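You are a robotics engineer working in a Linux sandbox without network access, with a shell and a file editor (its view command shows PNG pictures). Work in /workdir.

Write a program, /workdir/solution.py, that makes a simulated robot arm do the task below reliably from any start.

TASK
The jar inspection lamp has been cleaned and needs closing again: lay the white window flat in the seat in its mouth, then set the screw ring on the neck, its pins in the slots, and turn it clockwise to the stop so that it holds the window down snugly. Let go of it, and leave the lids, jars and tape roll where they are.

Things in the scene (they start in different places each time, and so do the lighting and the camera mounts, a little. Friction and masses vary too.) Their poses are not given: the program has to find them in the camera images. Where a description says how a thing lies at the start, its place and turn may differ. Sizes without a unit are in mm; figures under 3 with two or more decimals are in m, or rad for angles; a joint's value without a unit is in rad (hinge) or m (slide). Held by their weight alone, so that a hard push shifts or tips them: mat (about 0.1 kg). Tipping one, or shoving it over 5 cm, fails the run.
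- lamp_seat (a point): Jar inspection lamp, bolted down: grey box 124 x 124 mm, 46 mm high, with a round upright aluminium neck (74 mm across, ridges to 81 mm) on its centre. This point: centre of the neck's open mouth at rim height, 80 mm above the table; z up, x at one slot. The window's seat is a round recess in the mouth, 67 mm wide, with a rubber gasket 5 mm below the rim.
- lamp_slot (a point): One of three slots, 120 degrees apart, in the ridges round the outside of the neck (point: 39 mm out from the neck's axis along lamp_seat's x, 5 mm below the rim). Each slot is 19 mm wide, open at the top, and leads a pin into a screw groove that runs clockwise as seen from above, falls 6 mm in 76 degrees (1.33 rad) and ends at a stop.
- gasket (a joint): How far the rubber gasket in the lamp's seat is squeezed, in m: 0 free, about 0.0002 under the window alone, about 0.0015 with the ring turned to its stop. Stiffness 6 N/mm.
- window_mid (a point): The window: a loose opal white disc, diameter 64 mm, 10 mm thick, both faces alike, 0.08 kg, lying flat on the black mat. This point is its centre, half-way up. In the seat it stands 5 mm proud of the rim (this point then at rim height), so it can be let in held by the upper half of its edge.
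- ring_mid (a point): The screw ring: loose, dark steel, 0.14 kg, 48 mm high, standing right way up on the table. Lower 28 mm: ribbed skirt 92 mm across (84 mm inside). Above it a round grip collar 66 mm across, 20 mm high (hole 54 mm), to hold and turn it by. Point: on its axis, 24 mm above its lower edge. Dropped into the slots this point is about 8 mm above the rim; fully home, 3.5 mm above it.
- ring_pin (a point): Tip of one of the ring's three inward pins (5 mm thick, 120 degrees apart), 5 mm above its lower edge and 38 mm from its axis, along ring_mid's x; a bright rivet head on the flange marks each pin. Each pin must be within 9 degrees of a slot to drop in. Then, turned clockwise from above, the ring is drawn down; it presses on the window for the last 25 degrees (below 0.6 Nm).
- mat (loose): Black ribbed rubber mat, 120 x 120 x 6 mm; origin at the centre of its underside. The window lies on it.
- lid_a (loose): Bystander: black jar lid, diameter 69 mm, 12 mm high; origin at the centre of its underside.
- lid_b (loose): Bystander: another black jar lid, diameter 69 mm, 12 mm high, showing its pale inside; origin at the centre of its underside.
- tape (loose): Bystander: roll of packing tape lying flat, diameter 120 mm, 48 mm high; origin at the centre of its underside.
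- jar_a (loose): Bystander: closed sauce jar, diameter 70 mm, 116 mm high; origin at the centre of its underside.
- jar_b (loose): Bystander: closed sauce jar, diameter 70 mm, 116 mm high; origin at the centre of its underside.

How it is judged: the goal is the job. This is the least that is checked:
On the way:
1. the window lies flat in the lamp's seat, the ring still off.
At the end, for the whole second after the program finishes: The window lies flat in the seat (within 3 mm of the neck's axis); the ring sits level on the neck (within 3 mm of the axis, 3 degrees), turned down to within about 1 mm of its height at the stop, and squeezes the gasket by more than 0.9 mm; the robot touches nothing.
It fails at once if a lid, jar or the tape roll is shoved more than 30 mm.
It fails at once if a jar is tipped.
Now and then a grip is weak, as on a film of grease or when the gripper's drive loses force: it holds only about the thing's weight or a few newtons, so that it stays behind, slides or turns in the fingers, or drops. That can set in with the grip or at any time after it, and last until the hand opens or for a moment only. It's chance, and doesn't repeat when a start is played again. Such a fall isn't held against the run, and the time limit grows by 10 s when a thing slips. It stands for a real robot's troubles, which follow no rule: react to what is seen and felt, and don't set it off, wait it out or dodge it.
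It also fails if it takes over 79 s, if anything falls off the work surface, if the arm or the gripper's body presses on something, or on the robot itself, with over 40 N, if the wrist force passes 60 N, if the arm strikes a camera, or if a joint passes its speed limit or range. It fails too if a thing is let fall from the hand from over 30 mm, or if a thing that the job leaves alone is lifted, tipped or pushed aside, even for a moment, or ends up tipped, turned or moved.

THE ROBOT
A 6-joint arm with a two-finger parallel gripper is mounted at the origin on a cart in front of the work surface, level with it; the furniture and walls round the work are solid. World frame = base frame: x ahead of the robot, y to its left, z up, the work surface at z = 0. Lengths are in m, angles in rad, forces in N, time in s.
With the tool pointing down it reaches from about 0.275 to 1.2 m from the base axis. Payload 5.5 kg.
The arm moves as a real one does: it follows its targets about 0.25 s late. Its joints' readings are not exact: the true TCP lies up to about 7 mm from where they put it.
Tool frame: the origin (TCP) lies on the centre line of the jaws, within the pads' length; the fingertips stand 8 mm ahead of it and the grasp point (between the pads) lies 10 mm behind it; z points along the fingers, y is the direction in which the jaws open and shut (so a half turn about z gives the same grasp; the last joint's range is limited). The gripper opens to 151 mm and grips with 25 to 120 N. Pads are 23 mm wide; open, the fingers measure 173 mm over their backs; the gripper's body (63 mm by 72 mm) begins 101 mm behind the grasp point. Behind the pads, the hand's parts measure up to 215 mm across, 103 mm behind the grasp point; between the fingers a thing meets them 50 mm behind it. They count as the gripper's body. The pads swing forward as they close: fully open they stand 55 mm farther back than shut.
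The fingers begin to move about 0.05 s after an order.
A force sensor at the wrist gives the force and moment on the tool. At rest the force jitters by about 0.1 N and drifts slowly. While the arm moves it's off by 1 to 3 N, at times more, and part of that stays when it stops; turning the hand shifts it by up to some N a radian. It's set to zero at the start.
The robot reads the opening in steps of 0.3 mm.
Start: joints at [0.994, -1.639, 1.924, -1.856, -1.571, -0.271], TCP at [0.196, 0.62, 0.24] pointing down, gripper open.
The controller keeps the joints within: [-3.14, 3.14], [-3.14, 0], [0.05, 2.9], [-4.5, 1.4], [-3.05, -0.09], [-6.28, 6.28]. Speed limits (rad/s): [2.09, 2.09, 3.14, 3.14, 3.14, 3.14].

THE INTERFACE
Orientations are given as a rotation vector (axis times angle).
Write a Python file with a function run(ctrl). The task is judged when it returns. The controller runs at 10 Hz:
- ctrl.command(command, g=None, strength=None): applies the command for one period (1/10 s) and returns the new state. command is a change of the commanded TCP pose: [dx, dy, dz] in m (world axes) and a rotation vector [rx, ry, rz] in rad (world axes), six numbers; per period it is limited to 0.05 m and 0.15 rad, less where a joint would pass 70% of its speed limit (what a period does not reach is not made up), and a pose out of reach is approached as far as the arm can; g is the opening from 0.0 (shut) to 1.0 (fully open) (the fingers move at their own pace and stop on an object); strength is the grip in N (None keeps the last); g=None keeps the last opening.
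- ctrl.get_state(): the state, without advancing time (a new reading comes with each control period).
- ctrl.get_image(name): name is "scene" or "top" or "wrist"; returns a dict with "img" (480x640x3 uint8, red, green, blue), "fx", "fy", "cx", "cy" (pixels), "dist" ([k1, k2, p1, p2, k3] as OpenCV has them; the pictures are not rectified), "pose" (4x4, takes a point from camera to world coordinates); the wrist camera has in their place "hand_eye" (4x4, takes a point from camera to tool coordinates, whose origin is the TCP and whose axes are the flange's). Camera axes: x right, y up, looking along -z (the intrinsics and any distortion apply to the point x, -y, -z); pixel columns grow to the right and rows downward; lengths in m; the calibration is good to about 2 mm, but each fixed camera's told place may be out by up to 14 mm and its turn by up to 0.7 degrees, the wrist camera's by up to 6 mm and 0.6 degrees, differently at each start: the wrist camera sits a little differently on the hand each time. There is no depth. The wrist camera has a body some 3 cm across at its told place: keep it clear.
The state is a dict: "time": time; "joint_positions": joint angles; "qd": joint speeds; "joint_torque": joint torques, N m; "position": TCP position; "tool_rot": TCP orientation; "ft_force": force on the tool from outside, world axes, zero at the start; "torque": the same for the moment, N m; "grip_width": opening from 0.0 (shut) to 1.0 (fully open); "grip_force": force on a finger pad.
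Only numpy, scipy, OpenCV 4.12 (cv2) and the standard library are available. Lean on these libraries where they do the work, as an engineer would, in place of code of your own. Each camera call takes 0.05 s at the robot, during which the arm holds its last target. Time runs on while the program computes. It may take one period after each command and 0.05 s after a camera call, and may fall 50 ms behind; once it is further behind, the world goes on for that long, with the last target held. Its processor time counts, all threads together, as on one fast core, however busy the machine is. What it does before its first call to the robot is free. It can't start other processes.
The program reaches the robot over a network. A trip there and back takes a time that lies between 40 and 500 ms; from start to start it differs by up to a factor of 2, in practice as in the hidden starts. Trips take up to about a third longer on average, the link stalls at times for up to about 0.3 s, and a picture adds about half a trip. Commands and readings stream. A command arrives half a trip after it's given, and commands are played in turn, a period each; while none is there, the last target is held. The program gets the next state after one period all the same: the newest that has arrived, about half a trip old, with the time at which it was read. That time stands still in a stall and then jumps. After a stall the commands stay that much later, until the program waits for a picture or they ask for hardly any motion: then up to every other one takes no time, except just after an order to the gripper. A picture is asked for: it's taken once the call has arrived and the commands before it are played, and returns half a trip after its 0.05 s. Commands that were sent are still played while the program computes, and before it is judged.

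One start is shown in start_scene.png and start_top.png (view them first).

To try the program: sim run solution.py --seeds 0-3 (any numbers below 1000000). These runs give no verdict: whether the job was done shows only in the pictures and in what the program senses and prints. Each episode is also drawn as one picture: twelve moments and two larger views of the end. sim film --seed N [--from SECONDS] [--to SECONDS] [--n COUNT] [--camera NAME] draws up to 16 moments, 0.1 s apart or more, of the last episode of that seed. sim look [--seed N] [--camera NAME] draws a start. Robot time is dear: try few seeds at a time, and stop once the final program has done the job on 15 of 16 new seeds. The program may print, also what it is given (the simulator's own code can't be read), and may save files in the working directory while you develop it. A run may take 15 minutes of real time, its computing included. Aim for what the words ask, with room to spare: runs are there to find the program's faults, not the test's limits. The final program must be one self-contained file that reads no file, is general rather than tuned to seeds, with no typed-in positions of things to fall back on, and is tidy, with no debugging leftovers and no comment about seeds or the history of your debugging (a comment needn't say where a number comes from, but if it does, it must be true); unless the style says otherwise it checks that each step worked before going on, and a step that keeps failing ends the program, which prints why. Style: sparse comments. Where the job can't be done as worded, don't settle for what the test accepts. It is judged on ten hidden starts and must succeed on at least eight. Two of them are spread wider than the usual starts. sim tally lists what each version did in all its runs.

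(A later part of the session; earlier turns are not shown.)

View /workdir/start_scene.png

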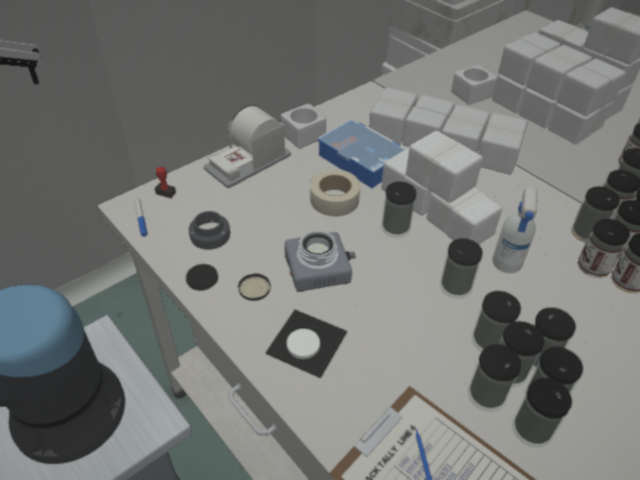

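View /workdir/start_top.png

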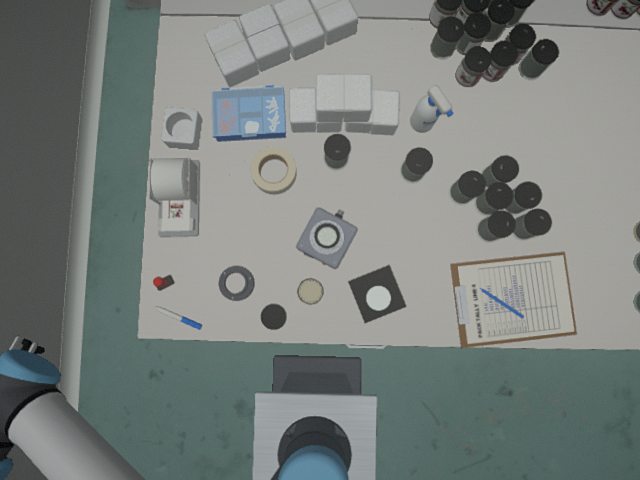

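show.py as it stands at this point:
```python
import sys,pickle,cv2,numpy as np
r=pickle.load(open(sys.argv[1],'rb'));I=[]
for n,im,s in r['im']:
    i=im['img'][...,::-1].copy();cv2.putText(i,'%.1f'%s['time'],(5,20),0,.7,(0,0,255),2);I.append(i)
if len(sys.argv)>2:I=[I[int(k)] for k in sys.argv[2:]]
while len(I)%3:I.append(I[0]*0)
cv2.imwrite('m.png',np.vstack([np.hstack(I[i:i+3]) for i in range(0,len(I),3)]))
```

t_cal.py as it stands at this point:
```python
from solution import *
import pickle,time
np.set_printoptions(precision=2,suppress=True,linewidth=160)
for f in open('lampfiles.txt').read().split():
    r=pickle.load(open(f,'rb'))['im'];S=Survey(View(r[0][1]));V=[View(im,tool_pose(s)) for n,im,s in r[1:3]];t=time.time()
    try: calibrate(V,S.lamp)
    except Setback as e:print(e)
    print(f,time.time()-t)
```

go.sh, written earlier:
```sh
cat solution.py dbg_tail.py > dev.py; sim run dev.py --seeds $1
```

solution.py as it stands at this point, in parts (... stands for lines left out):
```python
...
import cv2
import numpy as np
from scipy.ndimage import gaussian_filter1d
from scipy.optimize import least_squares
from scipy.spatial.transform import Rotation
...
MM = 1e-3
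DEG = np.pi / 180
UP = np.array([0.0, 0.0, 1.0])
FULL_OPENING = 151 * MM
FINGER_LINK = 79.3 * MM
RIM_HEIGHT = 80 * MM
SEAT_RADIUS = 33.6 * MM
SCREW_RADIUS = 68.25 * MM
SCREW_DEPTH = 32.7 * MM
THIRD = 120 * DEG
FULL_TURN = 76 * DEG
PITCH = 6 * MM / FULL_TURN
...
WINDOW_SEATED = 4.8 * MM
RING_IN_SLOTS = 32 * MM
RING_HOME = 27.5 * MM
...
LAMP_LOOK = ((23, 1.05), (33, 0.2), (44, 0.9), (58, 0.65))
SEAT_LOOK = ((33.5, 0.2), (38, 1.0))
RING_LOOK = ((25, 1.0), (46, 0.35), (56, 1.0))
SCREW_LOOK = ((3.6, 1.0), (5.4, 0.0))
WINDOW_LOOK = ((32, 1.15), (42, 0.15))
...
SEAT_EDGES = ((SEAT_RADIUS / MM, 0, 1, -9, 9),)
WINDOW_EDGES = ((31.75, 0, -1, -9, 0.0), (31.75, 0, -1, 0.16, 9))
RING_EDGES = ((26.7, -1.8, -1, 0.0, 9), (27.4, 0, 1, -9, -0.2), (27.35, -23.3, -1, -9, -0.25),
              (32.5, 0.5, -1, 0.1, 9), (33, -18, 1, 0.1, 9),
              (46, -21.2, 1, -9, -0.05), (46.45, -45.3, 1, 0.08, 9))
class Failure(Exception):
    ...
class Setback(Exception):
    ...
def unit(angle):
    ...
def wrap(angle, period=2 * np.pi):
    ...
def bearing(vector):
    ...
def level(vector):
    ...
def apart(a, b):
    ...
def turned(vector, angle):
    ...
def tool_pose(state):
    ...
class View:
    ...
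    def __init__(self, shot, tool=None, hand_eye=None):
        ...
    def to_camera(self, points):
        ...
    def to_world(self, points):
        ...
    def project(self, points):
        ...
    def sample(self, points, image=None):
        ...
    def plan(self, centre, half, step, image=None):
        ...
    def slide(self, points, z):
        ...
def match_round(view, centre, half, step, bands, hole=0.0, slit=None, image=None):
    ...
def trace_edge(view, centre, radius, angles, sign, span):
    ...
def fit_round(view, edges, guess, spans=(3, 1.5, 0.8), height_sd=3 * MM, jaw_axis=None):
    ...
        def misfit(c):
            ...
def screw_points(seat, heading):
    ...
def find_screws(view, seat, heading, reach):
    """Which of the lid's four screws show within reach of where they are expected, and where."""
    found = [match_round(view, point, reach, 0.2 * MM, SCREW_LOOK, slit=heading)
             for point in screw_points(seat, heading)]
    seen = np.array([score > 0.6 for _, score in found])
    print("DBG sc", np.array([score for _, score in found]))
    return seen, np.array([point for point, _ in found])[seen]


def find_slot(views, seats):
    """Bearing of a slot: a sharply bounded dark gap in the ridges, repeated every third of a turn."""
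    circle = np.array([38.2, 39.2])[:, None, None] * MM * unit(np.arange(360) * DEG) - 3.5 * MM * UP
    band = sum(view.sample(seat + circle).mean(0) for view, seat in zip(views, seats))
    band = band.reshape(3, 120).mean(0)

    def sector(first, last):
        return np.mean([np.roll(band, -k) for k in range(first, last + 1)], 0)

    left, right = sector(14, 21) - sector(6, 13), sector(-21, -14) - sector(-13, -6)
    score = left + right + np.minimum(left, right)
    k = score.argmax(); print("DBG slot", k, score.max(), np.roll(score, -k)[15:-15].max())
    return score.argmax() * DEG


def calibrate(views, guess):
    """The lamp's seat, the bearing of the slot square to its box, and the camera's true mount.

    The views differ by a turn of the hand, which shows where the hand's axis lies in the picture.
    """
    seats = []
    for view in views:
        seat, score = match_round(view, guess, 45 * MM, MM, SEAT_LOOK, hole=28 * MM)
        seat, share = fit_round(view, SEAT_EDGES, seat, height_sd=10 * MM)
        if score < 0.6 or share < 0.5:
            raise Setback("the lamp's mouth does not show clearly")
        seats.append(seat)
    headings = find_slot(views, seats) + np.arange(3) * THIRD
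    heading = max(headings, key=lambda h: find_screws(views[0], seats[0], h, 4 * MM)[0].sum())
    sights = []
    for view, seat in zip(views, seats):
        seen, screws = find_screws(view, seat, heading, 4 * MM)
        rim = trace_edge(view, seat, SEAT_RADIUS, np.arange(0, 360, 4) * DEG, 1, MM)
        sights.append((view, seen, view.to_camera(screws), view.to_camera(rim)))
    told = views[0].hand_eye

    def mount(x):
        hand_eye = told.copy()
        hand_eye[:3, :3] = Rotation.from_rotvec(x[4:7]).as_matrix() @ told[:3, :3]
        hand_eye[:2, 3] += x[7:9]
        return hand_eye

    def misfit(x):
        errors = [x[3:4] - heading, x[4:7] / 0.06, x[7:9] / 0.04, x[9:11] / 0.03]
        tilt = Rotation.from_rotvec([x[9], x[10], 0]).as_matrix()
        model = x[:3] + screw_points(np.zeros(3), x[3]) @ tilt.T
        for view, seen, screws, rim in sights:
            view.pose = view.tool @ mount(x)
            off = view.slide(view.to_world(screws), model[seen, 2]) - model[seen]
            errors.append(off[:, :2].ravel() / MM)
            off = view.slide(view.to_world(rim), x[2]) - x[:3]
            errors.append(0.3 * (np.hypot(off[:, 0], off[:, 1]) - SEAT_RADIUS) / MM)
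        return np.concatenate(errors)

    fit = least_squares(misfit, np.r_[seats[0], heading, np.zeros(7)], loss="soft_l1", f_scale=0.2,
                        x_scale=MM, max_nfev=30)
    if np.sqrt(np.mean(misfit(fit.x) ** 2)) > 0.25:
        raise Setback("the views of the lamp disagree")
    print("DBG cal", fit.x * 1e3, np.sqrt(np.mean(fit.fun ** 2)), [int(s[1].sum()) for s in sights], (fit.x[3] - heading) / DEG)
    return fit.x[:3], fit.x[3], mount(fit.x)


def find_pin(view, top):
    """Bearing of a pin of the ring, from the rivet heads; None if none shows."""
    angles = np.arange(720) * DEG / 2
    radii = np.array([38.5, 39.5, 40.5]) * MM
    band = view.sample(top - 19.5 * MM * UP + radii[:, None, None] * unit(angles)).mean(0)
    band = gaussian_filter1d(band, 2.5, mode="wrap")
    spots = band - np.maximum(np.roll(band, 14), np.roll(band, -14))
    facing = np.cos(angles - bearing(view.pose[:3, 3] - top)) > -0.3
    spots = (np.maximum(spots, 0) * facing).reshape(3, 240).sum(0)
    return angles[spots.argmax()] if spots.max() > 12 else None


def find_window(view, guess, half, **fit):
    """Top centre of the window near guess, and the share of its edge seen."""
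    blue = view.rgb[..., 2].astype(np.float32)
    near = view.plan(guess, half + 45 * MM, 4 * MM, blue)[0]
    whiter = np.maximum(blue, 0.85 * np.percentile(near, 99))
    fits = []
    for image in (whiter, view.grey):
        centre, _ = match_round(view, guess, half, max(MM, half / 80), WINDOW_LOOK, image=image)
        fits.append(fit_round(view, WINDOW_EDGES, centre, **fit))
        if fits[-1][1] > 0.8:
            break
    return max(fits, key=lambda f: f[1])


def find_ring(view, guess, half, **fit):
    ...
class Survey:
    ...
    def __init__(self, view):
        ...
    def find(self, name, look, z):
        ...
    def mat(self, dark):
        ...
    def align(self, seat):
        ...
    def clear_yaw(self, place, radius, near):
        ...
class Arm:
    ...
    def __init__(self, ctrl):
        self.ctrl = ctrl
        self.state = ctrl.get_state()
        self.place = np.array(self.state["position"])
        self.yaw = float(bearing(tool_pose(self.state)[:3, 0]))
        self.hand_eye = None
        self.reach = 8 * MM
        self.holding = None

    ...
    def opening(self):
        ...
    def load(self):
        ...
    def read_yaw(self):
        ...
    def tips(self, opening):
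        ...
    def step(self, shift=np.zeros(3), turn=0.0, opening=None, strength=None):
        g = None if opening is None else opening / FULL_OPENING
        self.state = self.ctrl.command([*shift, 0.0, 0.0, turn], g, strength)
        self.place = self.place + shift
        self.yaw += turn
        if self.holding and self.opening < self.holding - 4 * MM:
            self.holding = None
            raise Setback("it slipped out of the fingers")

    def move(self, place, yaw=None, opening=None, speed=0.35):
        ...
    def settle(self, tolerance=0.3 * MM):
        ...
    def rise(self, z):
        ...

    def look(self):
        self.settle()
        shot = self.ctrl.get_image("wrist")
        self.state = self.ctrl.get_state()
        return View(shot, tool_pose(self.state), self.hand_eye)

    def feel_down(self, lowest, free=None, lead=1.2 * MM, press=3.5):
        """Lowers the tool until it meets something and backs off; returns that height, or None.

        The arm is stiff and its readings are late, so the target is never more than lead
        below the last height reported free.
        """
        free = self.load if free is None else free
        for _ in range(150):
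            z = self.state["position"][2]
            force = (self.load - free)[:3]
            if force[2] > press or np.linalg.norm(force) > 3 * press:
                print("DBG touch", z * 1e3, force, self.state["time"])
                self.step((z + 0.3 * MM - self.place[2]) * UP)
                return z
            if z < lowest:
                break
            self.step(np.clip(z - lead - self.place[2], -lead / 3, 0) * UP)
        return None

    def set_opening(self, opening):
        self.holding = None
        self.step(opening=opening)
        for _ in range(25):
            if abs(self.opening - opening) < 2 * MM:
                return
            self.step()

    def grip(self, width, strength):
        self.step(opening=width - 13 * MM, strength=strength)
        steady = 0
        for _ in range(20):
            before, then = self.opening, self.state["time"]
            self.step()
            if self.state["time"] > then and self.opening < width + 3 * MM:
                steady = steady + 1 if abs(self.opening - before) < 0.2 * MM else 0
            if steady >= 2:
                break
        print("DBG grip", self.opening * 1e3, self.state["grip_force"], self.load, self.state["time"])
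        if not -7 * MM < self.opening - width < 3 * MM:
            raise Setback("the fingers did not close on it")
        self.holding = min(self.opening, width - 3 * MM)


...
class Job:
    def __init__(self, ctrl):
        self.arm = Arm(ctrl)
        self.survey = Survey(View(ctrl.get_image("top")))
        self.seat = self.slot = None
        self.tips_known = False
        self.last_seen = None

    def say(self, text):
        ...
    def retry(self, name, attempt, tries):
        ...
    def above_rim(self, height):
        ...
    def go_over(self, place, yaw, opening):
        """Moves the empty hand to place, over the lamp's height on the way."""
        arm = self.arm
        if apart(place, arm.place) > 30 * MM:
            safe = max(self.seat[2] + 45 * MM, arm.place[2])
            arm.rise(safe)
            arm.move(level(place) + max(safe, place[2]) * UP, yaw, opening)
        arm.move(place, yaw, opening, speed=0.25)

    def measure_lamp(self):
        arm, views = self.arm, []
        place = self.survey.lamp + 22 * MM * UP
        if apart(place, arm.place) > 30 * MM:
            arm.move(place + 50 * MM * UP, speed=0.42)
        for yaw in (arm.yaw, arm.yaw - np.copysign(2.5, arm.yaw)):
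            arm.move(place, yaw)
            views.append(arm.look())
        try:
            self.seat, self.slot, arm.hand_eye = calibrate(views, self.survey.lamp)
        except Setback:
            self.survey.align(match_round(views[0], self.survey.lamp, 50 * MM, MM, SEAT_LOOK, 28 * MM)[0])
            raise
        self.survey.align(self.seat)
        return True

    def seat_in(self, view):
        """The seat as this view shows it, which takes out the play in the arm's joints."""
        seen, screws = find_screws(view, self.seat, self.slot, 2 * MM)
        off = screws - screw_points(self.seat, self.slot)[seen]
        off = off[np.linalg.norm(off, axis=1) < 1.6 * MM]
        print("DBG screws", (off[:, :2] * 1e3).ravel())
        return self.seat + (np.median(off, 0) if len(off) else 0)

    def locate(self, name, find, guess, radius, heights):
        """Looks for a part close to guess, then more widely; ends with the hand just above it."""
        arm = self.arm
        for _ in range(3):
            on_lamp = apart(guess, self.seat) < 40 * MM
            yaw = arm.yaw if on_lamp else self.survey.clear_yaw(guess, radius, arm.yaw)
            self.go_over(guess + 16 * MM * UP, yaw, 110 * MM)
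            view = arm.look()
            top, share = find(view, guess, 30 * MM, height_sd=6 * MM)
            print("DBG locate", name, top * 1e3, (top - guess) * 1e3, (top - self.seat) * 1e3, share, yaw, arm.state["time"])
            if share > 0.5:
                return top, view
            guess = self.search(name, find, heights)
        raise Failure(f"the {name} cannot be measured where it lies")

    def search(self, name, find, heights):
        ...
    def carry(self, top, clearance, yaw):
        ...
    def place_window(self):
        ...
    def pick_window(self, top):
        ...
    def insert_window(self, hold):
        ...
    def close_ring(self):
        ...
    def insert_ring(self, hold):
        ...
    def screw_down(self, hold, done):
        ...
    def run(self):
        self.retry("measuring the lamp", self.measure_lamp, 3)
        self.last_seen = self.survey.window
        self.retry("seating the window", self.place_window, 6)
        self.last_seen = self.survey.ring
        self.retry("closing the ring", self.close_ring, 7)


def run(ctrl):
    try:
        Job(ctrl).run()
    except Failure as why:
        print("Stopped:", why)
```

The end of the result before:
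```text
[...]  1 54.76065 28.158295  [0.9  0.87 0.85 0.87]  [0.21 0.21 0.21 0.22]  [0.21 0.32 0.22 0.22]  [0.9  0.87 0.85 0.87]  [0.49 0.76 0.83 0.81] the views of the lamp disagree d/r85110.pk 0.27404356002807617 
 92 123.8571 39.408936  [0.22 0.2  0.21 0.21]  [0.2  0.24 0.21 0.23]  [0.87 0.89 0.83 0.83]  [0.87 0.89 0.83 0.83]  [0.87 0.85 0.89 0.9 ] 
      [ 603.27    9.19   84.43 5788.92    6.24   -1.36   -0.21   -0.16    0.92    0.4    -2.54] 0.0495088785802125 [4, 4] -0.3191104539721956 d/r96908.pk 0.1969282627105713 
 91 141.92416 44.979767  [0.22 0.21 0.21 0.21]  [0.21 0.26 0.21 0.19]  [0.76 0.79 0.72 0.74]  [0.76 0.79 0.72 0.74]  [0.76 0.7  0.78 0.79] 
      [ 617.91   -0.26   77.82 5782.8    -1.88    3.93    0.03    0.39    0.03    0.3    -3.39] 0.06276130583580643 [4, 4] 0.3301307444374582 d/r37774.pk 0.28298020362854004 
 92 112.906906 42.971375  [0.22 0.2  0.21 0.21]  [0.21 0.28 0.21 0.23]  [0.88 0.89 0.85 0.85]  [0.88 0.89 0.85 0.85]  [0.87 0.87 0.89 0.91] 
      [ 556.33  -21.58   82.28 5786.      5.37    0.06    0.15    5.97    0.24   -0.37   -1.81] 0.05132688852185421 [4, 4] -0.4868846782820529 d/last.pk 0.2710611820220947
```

```bash
cd /workdir; python3 show.py d/r85110.pk; python3 - <<'E'
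from solution import *
import pickle
np.set_printoptions(precision=4,suppress=True,linewidth=160)
R=pickle.load(open('d/r85110.pk','rb'));r=R['im'];S=Survey(View(r[0][1]));print(S.lamp)
for n,im,s in r[1:]:
    v=View(im,tool_pose(s));c,sc=match_round(v,S.lamp,.045,MM,SEAT_LOOK,hole=.028);print(s['time'],s['position'],s['qd'],c,sc,fit_round(v,SEAT_EDGES,c,height_sd=.01))
E
```

View /workdir/m.png

```text
[ 0.552 -0.018  0.08 ]
3.7667 [ 0.552  -0.018   0.1021] [-0.0002  0.      0.0008 -0.0001  0.0014 -0.0003] [ 0.556 -0.008  0.08 ] 0.938123881816864 (array([ 0.5571, -0.0071,  0.0857]), 0.9416666666666667)
6.8 [ 0.552 -0.018  0.102] [-0.0018 -0.0002  0.0001 -0.0002  0.0024  0.0037] [ 0.557 -0.003  0.08 ] 0.9242516756057739 (array([0.5579, 0.0001, 0.0725]), 0.8416666666666667)
```

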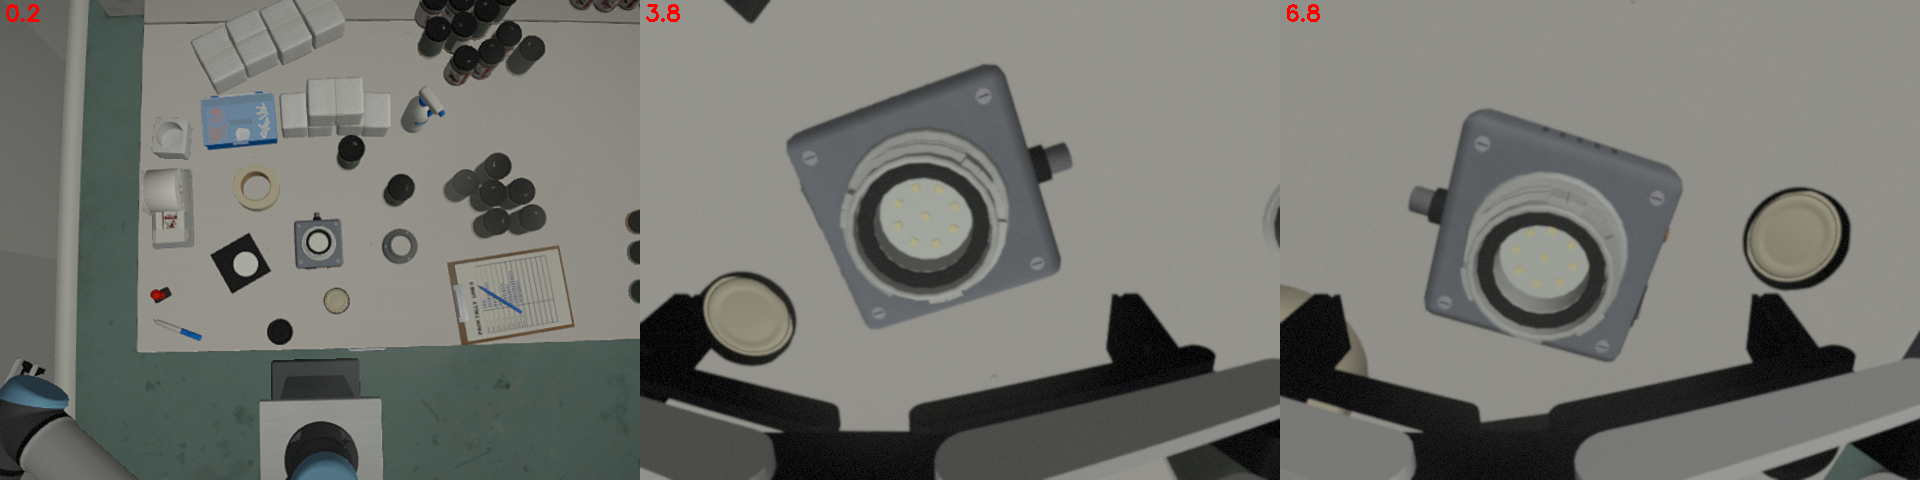

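```bash
cd /workdir; cp solution.py old.py; python3 - <<'E'
s=open('solution.py').read()
def R(a,b):
    global s
    assert a in s,a
    s=s.replace(a,b)
def B(a,b,n):
    global s
    i=s.index(a);j=s.index(b,i);s=s[:i]+n+s[j:]
R("""    print("DBG sc", np.array([score for _, score in found]))\n""","")
R('''def find_slot(views, seats):
    """Bearing of a slot: a sharply bounded dark gap in the ridges, repeated every third of a turn."""''','''def slot_score(views, seats):
    """For each degree of a third of a turn, how much the ridges there look like a slot's dark gap."""''')
B("    score = left + right","def calibrate","    return left + right + np.minimum(left, right)\n\n\n")
B("    headings = find_slot","def find_pin",'''    headings = slot_score(views, seats).argmax() * DEG + np.arange(3) * THIRD
    heading = max(headings, key=lambda h: find_screws(views[0], seats[0], h, 7 * MM)[0].sum())
    sights = [find_screws(view, seat, heading, 7 * MM) for view, seat in zip(views, seats)]
    if min(seen.sum() for seen, _ in sights) < 3:
        raise Setback("too few of the lid's screws show")
    sights = [(view, seen, view.to_camera(screws)) for view, (seen, screws) in zip(views, sights)]
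    told = views[0].hand_eye

    def mount(x):
        hand_eye = told.copy()
        hand_eye[:3, :3] = Rotation.from_rotvec(x[4:7]).as_matrix() @ told[:3, :3]
        hand_eye[:2, 3] += x[7:9]
        return hand_eye

    def misfit(x):
        errors = [x[4:7] / 0.07, x[7:9] / 0.05, x[9:11] / 0.05]
        tilt = Rotation.from_rotvec([x[9], x[10], 0]).as_matrix()
        model = x[:3] + screw_points(np.zeros(3), x[3]) @ tilt.T
        for view, seen, screws in sights:
            view.pose = view.tool @ mount(x)
            off = view.slide(view.to_world(screws), model[seen, 2]) - model[seen]
            errors.append(off[:, :2].ravel() / MM)
        return np.concatenate(errors)

    x = least_squares(misfit, np.r_[seats[0], heading, np.zeros(7)], x_scale=MM, max_nfev=30).x
    if np.abs(misfit(x)).max() > 0.6:
        raise Setback("the views of the lamp disagree")
    score = slot_score(views, [x[:3]] * len(views))
    slot = max((x[3], x[3] + np.pi), key=lambda h: score[round(h / DEG) % 120])
    print("DBG cal", x * 1e3, np.abs(misfit(x)).max(), [int(s[1].sum()) for s in sights], [int(score[round(h / DEG) % 120]) for h in (x[3], x[3] + np.pi)])
    return x[:3], slot, mount(x)


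''')
open('solution.py','w').write(s)
E
python3 t_cal.py | tr '\n' ' ' | sed 's/DBG cal/\n/g'
```

```text

 [ 619.    -30.77   80.85 5861.58   -5.62   -3.19   -0.33    6.17    3.27   -3.06   -4.16] 0.1233915993986224 [4, 4] [138, -1] d/r83420.pk 0.16986703872680664 
 [ 544.54   -1.7    80.89 5714.55    8.48    0.68    0.31    6.56   -0.22   -0.39   -5.5 ] 0.13119883313527073 [4, 4] [127, 3] d/r17118.pk 0.17920255661010742 
 [ 555.7    43.35   87.09 5891.77   -3.36   -3.54   -0.08    0.37    0.51    0.37   -2.5 ] 0.050638436539078194 [4, 4] [163, -1] d/r53914.pk 0.1404123306274414 
 [ 610.74   34.32   86.   5992.43    4.34   -5.59    0.49    2.28   -2.2    -0.22   -5.13] 0.11599957858587917 [4, 4] [114, 13] d/r23239.pk 0.15898942947387695 
 [607.57 -15.53  84.29 426.82  -4.73  -1.99   0.49   4.33  -1.74  -0.42  -4.96] 0.09914653431688217 [4, 4] [132, 1] d/r18786.pk 0.15309953689575195 
 [ 595.37   30.24   85.78 5732.     -5.61    7.52   -0.86   -0.16    4.76   -0.68   -5.37] 0.10747297050958567 [4, 4] [122, 2] d/r76661.pk 0.1783902645111084 
 [ 584.06   -8.56   86.39 6096.37    2.93   -0.05   -0.09    4.95    1.67   -0.09   -3.65] 0.09893086569576735 [4, 4] [117, 7] d/r95640.pk 0.1787118911743164 
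 [ 609.03  -35.7    87.19 6116.41    6.17   -3.66   -0.47   -1.36    2.31   -1.71   -1.74] 0.08815850729066811 [4, 4] [143, -1] d/r68253.pk 0.14554333686828613 
 [ 568.67   20.41   87.21 5774.28    2.82   -0.35    0.16    4.71    0.23   -0.05   -5.52] 0.11037441541242847 [4, 4] [161, -1] d/r34158.pk 0.16431188583374023 
 [ 570.64   41.52   83.71 5744.8     0.55   -9.04   -0.45    4.42    3.53   -2.17   -3.46] 0.1290917303241689 [4, 4] [153, 6] d/r62134.pk 0.15886211395263672 
 [558.03  -5.4   84.69  25.84  -3.18   2.56   0.11   1.48  -0.26  -2.46  -4.19] 0.0837540006108314 [4, 4] [76, 14] d/r85110.pk 0.15982413291931152 
 [ 603.21    9.28   85.12 5788.61    5.44   -4.96   -0.09    0.71    0.68   -1.24   -4.08] 0.16034618812094809 [4, 4] [133, -2] d/r96908.pk 0.155623197555542 
 [ 617.87   -0.23   78.71 5783.03   -0.1    -0.43   -0.03    1.47    0.49   -0.01   -3.81] 0.09332304715903295 [4, 4] [160, 4] d/r37774.pk 0.15610051155090332 
 [ 556.27  -21.58   82.6  5785.9     5.8    -1.94    0.21    6.49    0.35   -0.27   -3.21] 0.1298726008601489 [4, 4] [117, 6] d/last.pk 0.13378572463989258
```

```bash
cd /workdir; python3 - <<'E'
s=open('solution.py').read()
def R(a,b):
    global s
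    assert a in s,a
    s=s.replace(a,b)
def B(a,b,n):
    global s
    i=s.index(a);j=s.index(b,i);s=s[:i]+n+s[j:]
R("    told = views[0].hand_eye\n","    told, rims = views[0].hand_eye, []\n")
R("""ravel() / MM)
        return np.concatenate(errors)
""","""ravel() / MM)
        for view, rim in rims:
            off = view.slide(view.to_world(rim), x[2]) - x[:3]
            errors.append(0.3 * (np.hypot(off[:, 0], off[:, 1]) - SEAT_RADIUS) / MM)
        return np.concatenate(errors)
""")
R("""    score = slot_score(views, [x[:3]]""","""    # Only the near part of the rim is used: on the far side the lit wall can hide its edge.
    for view in views:
        arc = bearing(view.pose[:3, 3] - x[:3]) + np.arange(-72, 73, 3) * DEG
        rims.append((view, view.to_camera(trace_edge(view, x[:3], SEAT_RADIUS, arc, 1, MM))))
    x = least_squares(misfit, x, loss="soft_l1", f_scale=0.2, x_scale=MM, max_nfev=30).x
    misfit(x)
    score = slot_score(views, [x[:3]]""")
R("    misfit(x)\n    score","    score")
open('solution.py','w').write(s)
E
python3 t_cal.py | tr '\n' ' ' | sed 's/DBG cal/\n/g'
```

```text

 [ 618.92  -30.81   80.36 5861.49   -6.85   -0.17   -0.3     5.38    2.94   -2.28   -5.87] 0.2585365978802462 [4, 4] [130, -4] d/r83420.pk 0.14557266235351562 
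 [ 544.54   -1.58   80.62 5714.36    7.09    1.95    0.33    6.26   -0.6    -2.87   -5.67] 0.259482316617006 [4, 4] [124, 3] d/r17118.pk 0.21181273460388184 
 [ 555.58   43.43   86.63 5891.51   -5.55   -0.88    0.     -0.3    -0.07   -1.14   -5.11] 0.28242101940491104 [4, 4] [156, -3] d/r53914.pk 0.1606588363647461 
 [ 610.71   34.34   85.81 5992.51    4.42   -4.71    0.46    2.08   -2.17   -0.59   -5.58] 0.2839342146964636 [4, 4] [112, 13] d/r23239.pk 0.14861464500427246 
 [607.54 -15.44  84.06 426.93  -5.01  -0.7    0.48   4.01  -1.81  -2.15  -5.57] 0.2779085924494856 [4, 4] [129, 0] d/r18786.pk 0.15065550804138184 
 [ 595.32   30.28   85.52 5732.14   -5.22    9.31   -0.82   -0.61    4.88   -1.21   -6.39] 0.2565651834048346 [4, 4] [117, 2] d/r76661.pk 0.1518545150756836 
 [ 583.98   -8.5    85.86 6096.37    2.16    3.31   -0.11    4.09    1.48   -1.54   -5.38] 0.3168966247504887 [4, 4] [108, 4] d/r95640.pk 0.15032553672790527 
 [ 608.93  -35.66   86.62 6116.26    4.54   -0.01   -0.42   -2.29    1.89   -2.54   -4.19] 0.29756916889358204 [4, 4] [131, -4] d/r68253.pk 0.1563417911529541 
 [ 568.69   20.44   86.83 5773.81    0.29    1.62    0.24    4.23   -0.45   -0.46   -5.16] 0.2874166645257803 [4, 4] [156, -7] d/r34158.pk 0.1764512062072754 
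 [ 570.64   41.44   83.38 5744.71    0.28   -6.86   -0.44    3.86    3.46   -0.48   -3.57] 0.19933018246469297 [4, 4] [147, 3] d/r62134.pk 0.14896607398986816 
 [558.01  -5.48  84.19  25.78  -3.99   5.76   0.12   0.65  -0.46  -1.12  -4.61] 0.2795011689816336 [4, 4] [71, 12] d/r85110.pk 0.1497359275817871 
 [ 603.25    9.23   84.74 5788.85    6.12   -2.46   -0.14    0.09    0.88   -0.19   -3.19] 0.2575200304216284 [4, 4] [127, -4] d/r96908.pk 0.14293718338012695 
 [ 617.85   -0.24   78.13 5782.81   -1.87    2.99    0.02    0.59    0.02    0.08   -4.59] 0.26706212669270757 [4, 4] [151, 0] d/r37774.pk 0.14050674438476562 
 [ 556.29  -21.59   82.17 5785.86    4.94    0.57    0.19    5.85    0.12   -0.11   -2.68] 0.2240551333954281 [4, 4] [112, 2] d/last.pk 0.14572548866271973
```

```bash
cd /workdir; python3 - <<'E'
s=open('solution.py').read()
def R(a,b):
    global s
    assert a in s,a
    s=s.replace(a,b)
def B(a,b,n):
    global s
    i=s.index(a);j=s.index(b,i);s=s[:i]+n+s[j:]
R("""        fits.append(fit_round(view, WINDOW_EDGES, centre, **fit))
""","""        # The pale lid is as round and as large, but less white than the table.
        white = np.median(view.plan(centre, 18 * MM, 3 * MM, blue)[0]) > 0.96 * np.percentile(blue[::8, ::8], 70)
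        fits.append(fit_round(view, WINDOW_EDGES, centre, **fit) if white else (centre, 0.0))
""")
R("def feel_down(self, lowest, free=None, lead","def feel_down(self, lowest, lead")
R("        free = self.load if free is None else free\n","        self.settle()\n        free = self.load\n")
R("        self.holding = None\n\n    @property","        self.holding = None\n        self.let_go_at = self.place\n\n    @property")
R("""            self.holding = None
            raise Setback("it slipped""","""            self.let_go()
            raise Setback("it slipped""")
R("""    def set_opening(self, opening):
        self.holding = None
""","""    def let_go(self):
        if self.holding:
            self.holding, self.let_go_at = None, np.array(self.state["position"])

    def set_opening(self, opening):
        self.let_go()
""")
R("""        self.holding = min(""","""        if self.state["grip_force"] < 0.5 * strength:
            raise Setback("the grip is too weak")
        self.holding = min(""")
R("        self.last_seen = None\n\n    def say","        self.expected = self.ring_stand = None\n\n    def say")
R("self.seat[2] + 45 * MM","self.seat[2] + 55 * MM")
B("    def locate","def run(ctrl)",'''    def locate(self, name, find, radius, heights):
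        """Measures a part from just above it, after a search if it is not where it is expected."""
        arm, guess = self.arm, self.expected
        for _ in range(3):
            if guess is None:
                guess = self.search(name, find, heights)
            on_lamp = apart(guess, self.seat) < 40 * MM
            yaw = arm.yaw if on_lamp else self.survey.clear_yaw(guess, radius, arm.yaw)
            self.go_over(guess + 16 * MM * UP, yaw, 110 * MM)
            view = arm.look()
            top, share = find(view, guess, 30 * MM, height_sd=6 * MM)
            print("DBG locate", name, top * 1e3, (top - guess) * 1e3, (top - self.seat) * 1e3, share, yaw, arm.state["time"])
            if share > 0.35:
                self.expected = top
                return top, share, view
            guess = None
        raise Failure(f"the {name} cannot be measured where it lies")

    def search(self, name, find, heights):
        """Finds a part from high above, starting where it left the hand."""
        arm = self.arm
        arm.rise(self.seat[2] + 70 * MM)
        for dx, dy in ((0, 0), (-0.09, 0), (0.09, 0), (0, 0.2), (0, -0.2)):
            x, y, _ = arm.let_go_at
            place = np.array([max(x + dx, 0.33), y + dy, self.seat[2] + 0.14])
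            arm.move(place, 0.0 if dx or dy else arm.yaw, FULL_OPENING)
            view = arm.look()
            fits = [find(view, level(place) + self.above_rim(h - RIM_HEIGHT) * UP, 0.18, height_sd=20 * MM)
                    for h in heights]
            top, share = max(fits, key=lambda f: f[1])
            print("DBG search", [(f[0] * 1e3, f[1]) for f in fits])
            if share > 0.4:
                return top
        raise Failure(f"the {name} is lost, or does not lie upright")

    def reach_down(self, place, feel):
        """Lowers the open fingers to place; the last stretch, of length feel, by touch."""
        arm = self.arm
        arm.move(place + feel * UP)
        if feel and arm.feel_down(place[2] + MM) is not None:
            arm.step(2.5 * MM * UP)
        elif feel:
            arm.move(place)
        arm.settle(0.6 * MM)

    def carry(self, top, height, yaw):
        """Takes the gripped part's top face from top to height over the seat; returns its offset."""
        arm = self.arm
        hold = top - arm.place
        goal = self.above_rim(height)
        arm.rise(goal[2] - hold[2])
        self.expected = None
        hold = turned(hold, yaw - arm.yaw)
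        try:
            arm.move(goal - hold, yaw, speed=0.3)
        except Setback:
            if apart(arm.let_go_at, top) < 10 * MM:
                self.expected = top
            raise
        return hold

    def place_window(self):
        """Checks whether the window is seated and, if not, has a go at it."""
        arm = self.arm
        top, _, view = self.locate("window", find_window, 38 * MM, (12 * MM, 85 * MM))
        off = top - (self.seat_in(view) if apart(top, self.seat) < 5 * MM else self.seat)
        if np.linalg.norm(level(off)) < 2.2 * MM and abs(off[2] - WINDOW_SEATED) < 2.2 * MM:
            return True
        try:
            self.pick_window(top)
            self.insert_window(self.carry(top, 22 * MM, arm.yaw))
            self.expected = self.above_rim(WINDOW_SEATED + 2 * MM)
        finally:
            arm.set_opening(80 * MM)
        return False

    def pick_window(self, top):
        arm, opening = self.arm, 78 * MM
        yaw, tip_z = arm.yaw, top[2] - 4.4 * MM
        if apart(top, self.seat) < 20 * MM:
            # Askew on the rim: jaws that close along its slope set it level.
            yaw += wrap(bearing(top - self.seat) + np.pi / 2 - yaw, np.pi)
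            tip_z = self.seat[2] + 1.5 * MM
        arm.move(top + 16 * MM * UP, yaw, opening)
        arm.set_opening(opening)
        feel = max(top[2] - tip_z, 0) if self.tips_known else 0.0
        if not self.tips_known:
            self.touch_mat(top - 10 * MM * UP, opening)
        self.reach_down(level(top) + (tip_z + arm.tips(62 * MM)) * UP, feel)
        arm.grip(64 * MM, 35)

    def touch_mat(self, mat, opening):
        """Finds the fingertips' height in the camera's reckoning."""
        arm = self.arm
        arm.move(mat + (arm.tips(opening) + 8.5 * MM) * UP)
        z = arm.feel_down(arm.place[2] - 17 * MM)
        if z is None:
            raise Setback("the mat was not felt")
        arm.reach += z + 0.15 * MM - mat[2] - arm.tips(opening)
        self.tips_known = True
        print("DBG reach", arm.reach * 1e3)

    def insert_window(self, hold):
        """Lowers the window into the seat; if it catches twice it is left resting on the rim."""
        arm = self.arm
        for _ in range(2):
            arm.move(self.above_rim(16 * MM) - hold)
            for _ in range(3):
                view = arm.look()
                tcp = view.tool[:3, 3]
                top, share = fit_round(view, WINDOW_EDGES, tcp + hold, (2.5, 1.2, 0.8), MM, arm.yaw + np.pi / 2)
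                print("DBG held", hold * 1e3, (top - tcp) * 1e3, share, arm.state["time"])
                if share > 0.45:
                    hold = top - tcp
                error = level(self.seat_in(view) - tcp - hold)
                arm.move(level(tcp + error) + (self.seat[2] + 12.5 * MM - hold[2]) * UP)
                if np.linalg.norm(error) < 1.2 * MM:
                    break
            home = self.seat[2] + WINDOW_SEATED - hold[2]
            z = arm.feel_down(home - 2.5 * MM)
            print("DBG home", home * 1e3)
            if z is None or z < home + 2.5 * MM:
                break
            self.say("the window caught on the rim")
        arm.step()

    def close_ring(self):
        """Checks whether the ring is home and, if not, has a go at it."""
        arm = self.arm
        top, share, view = self.locate("ring", find_ring, 56 * MM, (48 * MM, 115 * MM))
        if self.ring_stand is None:
            self.ring_stand = top
        pin = find_pin(view, top)
        if pin is None:
            raise Setback("no rivet shows")
        done = wrap(self.slot - pin - 45 * DEG, THIRD) + 45 * DEG
        height = top[2] - self.seat[2]
        engaged = apart(top, self.seat) < 3 * MM and height < RING_IN_SLOTS + 3.5 * MM
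        print("DBG ring", done / DEG, height * 1e3)
        if engaged and done > FULL_TURN - 2 * DEG and height < RING_HOME + 2.5 * MM:
            return True
        upright = engaged or (share > 0.7 and abs(top[2] - self.ring_stand[2]) < 2 * MM)
        try:
            arm.move(top + 16 * MM * UP, opening=82 * MM)
            arm.set_opening(82 * MM)
            self.reach_down(top + (arm.tips(66 * MM) - 15 * MM) * UP, 0.0 if upright else 8 * MM)
            arm.grip(66 * MM, 45)
            if engaged:
                hold = top - arm.place
            else:
                hold = self.carry(top, 73 * MM, arm.yaw + wrap(self.slot - pin, THIRD))
                hold, done = self.insert_ring(hold), 0.0
            self.expected = self.above_rim(RING_HOME + 2 * MM)
            self.screw_down(hold, done)
        finally:
            arm.set_opening(84 * MM)
        return False

    def held_ring(self, view, hold):
        """Top centre of the ring in the fingers, where it may have slid down, and the share seen."""
        fits = []
        for slid in (0, 5, 10, 14):
            guess = view.tool[:3, 3] + hold - slid * MM * UP
            fits.append(fit_round(view, RING_EDGES, guess, jaw_axis=self.arm.yaw + np.pi / 2))
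            if fits[-1][1] > 0.7:
                break
        return max(fits, key=lambda f: f[1])

    def insert_ring(self, hold):
        """Lowers the ring until its pins rest in the grooves; returns its offset from the TCP."""
        arm, caught = self.arm, 0
        for _ in range(7):
            view = arm.look()
            tcp = view.tool[:3, 3]
            top, share = self.held_ring(view, hold)
            pin = find_pin(view, top)
            print("DBG held", hold * 1e3, (top - tcp) * 1e3, share, arm.state["time"])
            if share < 0.4 or pin is None:
                break
            twist = wrap(self.slot - pin, THIRD)
            seat = self.seat_in(view)
            low = top[2] - seat[2] < 53 * MM
            aligned = low and apart(seat, top) < 0.6 * MM and abs(twist) < 3 * DEG
            print("DBG err", (seat - top) * 1e3, twist / DEG)
            hold = turned(top - tcp, twist)
            arm.move(seat + (48 if aligned else 50) * MM * UP - hold, arm.yaw + twist, speed=0.1)
            if not aligned:
                continue
            floor = seat[2] + RING_IN_SLOTS - hold[2]
            z = arm.feel_down(floor - 2 * MM)
            print("DBG floor", floor * 1e3)
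            if z is None or z < floor + 2.5 * MM:
                arm.step(0.5 * MM * UP)
                return hold
            self.say("the ring caught on the neck")
            caught += 1
            if caught == 2:
                break
            arm.move(seat + 66 * MM * UP - hold)
        self.put_ring_back(hold)
        raise Setback("it does not sit true in the fingers, so it was put back for a new grip")

    def put_ring_back(self, hold):
        arm = self.arm
        arm.rise(self.seat[2] + 75 * MM - hold[2])
        yaw = self.survey.clear_yaw(self.ring_stand, 56 * MM, arm.yaw)
        place = self.ring_stand - turned(hold, yaw - arm.yaw)
        arm.move(level(place) + arm.place[2] * UP, yaw, speed=0.3)
        arm.move(place + 12 * MM * UP, speed=0.25)
        arm.feel_down(place[2] - 3 * MM)
        self.expected = self.ring_stand

    def screw_down(self, hold, done):
        """Follows the groove about the ring's axis, yielding to loads, until the stop is felt."""
        arm = self.arm
        arm.settle()
        free, start = arm.load, arm.yaw + done
        for _ in range(120):
            force, torque = np.split(arm.load - free, [3])
            reached, asked = start - arm.read_yaw, start - arm.yaw
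            if _ % 12 == 11: print("DBG turn %.2f %.1f %.1f" % (arm.state["time"], asked / DEG, reached / DEG), force, torque)
            if torque[0] > 0.8 or reached > FULL_TURN + 6 * DEG or np.linalg.norm(force) > 25:
                break
            limit = max(min(reached + 14 * DEG, FULL_TURN - 3 * DEG), reached + 2.2 * DEG)
            turn = np.clip(limit - asked, 0, 3 * DEG)
            give = (force - np.clip(force, -3, 3)) * 0.006 * MM
            sink = PITCH * turn if asked < FULL_TURN and force[2] < 10 else 0.0
            after = turned(hold, -turn)
            arm.step(hold - after + give - sink * UP, -turn)
            hold = after
        arm.step((force[2] > 15) * MM * UP, arm.read_yaw - arm.yaw)
        for _ in range(3):
            arm.step()
        print("DBG after", reached / DEG, force, torque, arm.load - free)

    def run(self):
        self.retry("measuring the lamp", self.measure_lamp, 3)
        self.expected = self.survey.window
        self.retry("seating the window", self.place_window, 6)
        self.expected = self.survey.ring
        self.retry("closing the ring", self.close_ring, 7)


''')
R("""        for yaw in (arm.yaw, arm.yaw - np.copysign(2.5, arm.yaw)):
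""","""        for yaw in self.lamp_yaws.pop(0):
""")
R("        self.tips_known = False\n","        self.lamp_yaws = [(1.25, -1.25), (-1.9, 0.5), (0.0, 2.4)]\n        self.tips_known = False\n")
R("arm.move(place + 50 * MM * UP, speed","arm.move(place + 50 * MM * UP, speed")
R("""        try:
            self.seat, self.slot, arm.hand_eye = calibrate(views, self.survey.lamp)
        except Setback:
            self.survey.align(match_round(views[0], self.survey.lamp, 50 * MM, MM, SEAT_LOOK, 28 * MM)[0])
            raise
""","""        self.survey.align(match_round(views[0], self.survey.lamp, 50 * MM, 1.5 * MM, SEAT_LOOK, 28 * MM)[0])
        self.seat, self.slot, arm.hand_eye = calibrate(views, self.survey.lamp)
""")
R("guess, 45 * MM, MM, SEAT_LOOK","guess, 30 * MM, MM, SEAT_LOOK")
open('solution.py','w').write(s)
E
sh go.sh 4,20,12,17 | tee o.txt
```

```text
seed 4: ran (48.8 s)
  peaks (forces smoothed over 0.04 s; joint_speed as a share of its limit): {'wrist_N': 19.57, 'joint_speed': 0.44}
  printed:
    DBG file d/r37774.pk
    DBG cal [ 617.86   -0.25   78.11 5782.54   -2.08    2.38    0.03    0.76   -0.     -1.16   -4.69] 0.2871836698341089 [4, 4] [151, 2]
      7.0 s  measuring the lamp: done
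    DBG locate window [ 532.01 -159.06   13.81] [ 1.15 -2.81 -0.29] [ -85.85 -158.81  -64.29] 1.0 -1.3962634015954636 10.1167
    DBG touch 8.008668599195778 [-2.26  1.65  5.96] 12.6167
    DBG reach 14.598416715434507
    DBG grip 61.46140583554378 34.84457105398178 [-3.21  3.79 12.01 -0.03] 14.0167
    DBG held [ 0.    0.   -3.89] [-0.15  0.07 -4.76] 0.9861111111111112 16.7667
    DBG screws [0.2 0.2 0.  0.  0.  0.  0.  0.2]
    DBG touch 87.14380990434965 [-1.95  0.47  4.03] 20.7667
    DBG home 87.66178894433754
    DBG locate window [617.91  -0.03  82.54] [ 0.04  0.21 -2.36] [0.04 0.21 4.44] 0.9803921568627451 -1.3962634015954634 22.4083
    DBG screws [ 0.2  0.2  0.  -0.2  0.   0.   0.   0. ]
     22.4 s  seating the window: done
    DBG locate ring [460.88 181.91  45.37] [-3.98  2.15 -0.73] [-156.98  182.15  -32.73] 0.9875776397515528 -1.3962634015954636 25.4417
    DBG ring 46.31498247109812 -32.7338711686606
    DBG grip 64.25510610079577 48.183569590319166 [ 0.56  1.16  8.92 -0.03] 27.3333
    DBG held [0.   0.   7.59] [ 0.01 -0.06  7.14] 0.908745247148289 30.4917
    DBG screws [-0.2  0.2  0.   0. ]
    DBG err [  0.02   0.1  -72.4 ] -0.1850175289018853
    DBG held [ 0.01 -0.06  7.14] [-0.03  0.04  6.9 ] 0.9351145038167938 31.925
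    DBG screws [0.  0.2 0.  0. ]
    DBG err [  0.27  -0.13 -49.68] 0.3149824710981345
    DBG touch 102.63309646533388 [-0.28  0.57  4.62] 39.625
    DBG floor 103.21040742335491
    DBG turn 41.52 30.0 18.3 [ 0.04 -0.28  0.15] [0.01]
    DBG turn 42.73 61.2 49.8 [ 0.65 -0.09  3.03] [0.01]
    DBG turn 43.92 74.8 72.8 [-0.23  0.18  9.22] [0.06]
    DBG turn 45.13 79.5 77.7 [-4.31 -1.31  9.19] [1.14]
    DBG after 77.71937638854973 [-4.31 -1.31  9.19] [1.14] [-3.5  -2.07  7.71  1.87]
    DBG locate ring [617.69  -0.45 105.74] [-0.17 -0.2  -1.86] [-0.17 -0.2  27.64] 0.9495268138801262 -1.9421051588947853 47.4417
    DBG ring 76.31498247109813 27.637401806610242
     47.4 s  closing the ring: done
seed 20: stopped at 28.82 s: the force at the wrist passed 60 N (28.82 s, 0.06 s of it while the program computed)
  peaks (forces smoothed over 0.04 s; joint_speed as a share of its limit): {'wrist_N': 60.02, 'joint_speed': 0.44}
  printed:
    DBG file d/r85110.pk
    DBG cal [558.04  -5.49  84.17  24.87  -4.73   6.22   0.14   0.54  -0.65  -0.27  -4.48] 0.25707553590602755 [4, 4] [73, 10]
      6.8 s  measuring the lamp: done
    DBG locate window [511.21 184.08  26.65] [ 1.17 -2.42  6.48] [-46.83 189.58 -57.52] 0.6831683168316832 -1.2217304763960306 9.9417
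    DBG touch 8.05250897721154 [-1.24 -0.02  3.73] 17.1417
    DBG reach 1.8021468497690807
    DBG grip 61.46140583554378 34.46109741926193 [-5.68 -1.11 13.81  0.03] 18.5417
    DBG held [0.   0.   8.91] [-0.83 -1.27 10.12] 0.7945205479452054 23.0667
    DBG screws [0.  0.  0.2 0. ]
    DBG held [-0.83 -1.27 10.12] [-1.58 -0.41 10.94] 0.684931506849315 25.875
    DBG screws [0.  0.2 0.  0.4]
seed 12: stopped at 40.40 s: the force at the wrist passed 60 N (40.4 s)
  peaks (forces smoothed over 0.04 s; joint_speed as a share of its limit): {'wrist_N': 62.14, 'joint_speed': 0.44}
  printed:
    DBG file d/r53914.pk
    DBG cal [ 555.54   43.43   86.37 5891.32   -5.08    0.66   -0.04   -0.63    0.04   -1.2    -5.64] 0.2821345967317049 [4, 4] [158, -6]
      6.8 s  measuring the lamp: done
    DBG locate window [ 592.31 -115.15   22.5 ] [ 0.77 -2.58  0.13] [  36.77 -158.58  -63.87] 1.0 -1.2217304763960306 10.0083
    DBG touch 8.236375364719581 [-3.52  2.03  7.48] 16.0917
    DBG reach 6.140200433045752
    DBG grip 61.46140583554378 34.72710572183132 [-5.64  2.81 12.41  0.01] 17.6167
    DBG held [0.   0.   4.57] [-0.09  0.15  3.55] 0.9726027397260274 20.375
    DBG screws [ 0.4  0.2  0.2 -0.2  0.4  0.   0.2  0.2]
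    DBG touch 87.00967753585185 [-1.49  0.37  3.52] 24.5833
    DBG home 87.6200937170857
    DBG locate window [556.14  39.83 105.66] [ 0.6  -3.59 12.49] [ 0.6  -3.59 19.29] 0.46078431372549017 -1.2217304763960302 26.4583
    DBG screws [ 0.2  0.2  0.2 -0.2  0.2  0.   0.4  0. ]
    DBG grip 61.18203580901858 36.10175170004368 [-3.33 16.11  6.09 -0.06] 37.0583
    DBG held [ 0.    0.   17.96] [ 0.    0.   17.96] 0.0 40.1583
    DBG screws [0.2 0.2 0.  0.4]
seed 17: ran (55.65 s, 0.06 s of it while the program computed)
  peaks (forces smoothed over 0.04 s; joint_speed as a share of its limit): {'wrist_N': 20.72, 'joint_speed': 0.44}
  printed:
    DBG file d/r68253.pk
    DBG cal [ 608.83  -35.64   86.7  6117.63    5.81   -0.5    -0.46   -2.2     2.14   -1.26   -5.54] 0.21607907796606027 [4, 4] [125, -10]
      7.1 s  measuring the lamp: done
    DBG locate window [500.72 225.09  22.61] [-0.12  2.73 -0.09] [-108.12  260.73  -64.09] 1.0 -1.2217304763960306 10.6417
    DBG touch 8.053969162674706 [-3.03  0.1   6.09] 16.9417
    DBG reach 5.844802160088414
    DBG grip 61.46140583554378 34.53622989356518 [-5.91 -0.57 13.53 -0.02] 18.5417
    DBG held [0.   0.   4.87] [-0.22  0.12  3.82] 0.9863013698630136 21.7333
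    DBG screws [0.4 0.  0.2 0.2]
    DBG touch 87.30715137501794 [-1.44  0.74  3.84] 25.825
    DBG home 87.68113235965535
    DBG locate window [609.14 -35.3   90.9 ] [ 0.31  0.34 -2.6 ] [0.31 0.34 4.2 ] 1.0 -1.2217304763960308 27.7083
    DBG screws [ 0.2  0.2  0.4 -0.2  0.2  0.2  0.2  0.2]
     27.7 s  seating the window: done
    DBG locate ring [ 473.9  -260.3    53.88] [ 0.07 -2.66 -0.83] [-134.93 -224.66  -32.83] 0.9968051118210862 -1.2217304763960306 31.0
    DBG ring 97.51416163476499 -32.82690863729209
    DBG grip 64.25510610079577 48.964939177747056 [ 0.44  0.09  7.39 -0.  ] 33.0083
    DBG held [ 0.    0.   16.35] [-0.01 -0.08 15.85] 0.9427480916030534 36.1917
    DBG screws [0.2 0.2 0.4 0.2]
    DBG err [  0.42   0.27 -72.4 ] 0.014161634765004042
    DBG held [-0.01 -0.08 15.85] [ 0.03 -0.06 15.76] 0.9465648854961832 37.7583
    DBG screws [0.2 0.2 0.4 0.2]
    DBG err [  0.06  -0.05 -49.84] 0.014161634765004042
    DBG touch 101.95055507943917 [-0.32 -0.44  4.16] 46.075
    DBG floor 102.9441157275405
    DBG turn 47.98 25.1 13.8 [-0.51 -0.07  0.03] [-0.]
    DBG turn 49.15 51.7 40.0 [-0.49  0.15  2.05] [0.]
    DBG turn 50.37 73.0 66.8 [-0.5  -0.18  7.85] [0.06]
    DBG turn 51.57 77.3 75.5 [-2.19  0.71  8.47] [0.07]
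    DBG after 77.1681604315987 [-4.57  0.15  9.  ] [0.87] [-4.89 -0.3   7.53  1.47]
    DBG locate ring [608.65 -35.56 114.54] [-0.18  0.08 -1.66] [-0.18  0.08 27.84] 0.9462025316455697 -2.960526533871018 54.275
    DBG ring 76.014161634765 27.837168542809295
     54.3 s  closing the ring: done
seed 4 drawn, picture: /workdir/pics/film_28_4.png
seed 12 drawn, picture: /workdir/pics/film_28_12.png
seed 17 drawn, picture: /workdir/pics/film_28_17.png
seed 20 drawn, picture: /workdir/pics/film_28_20.png
4 run
```

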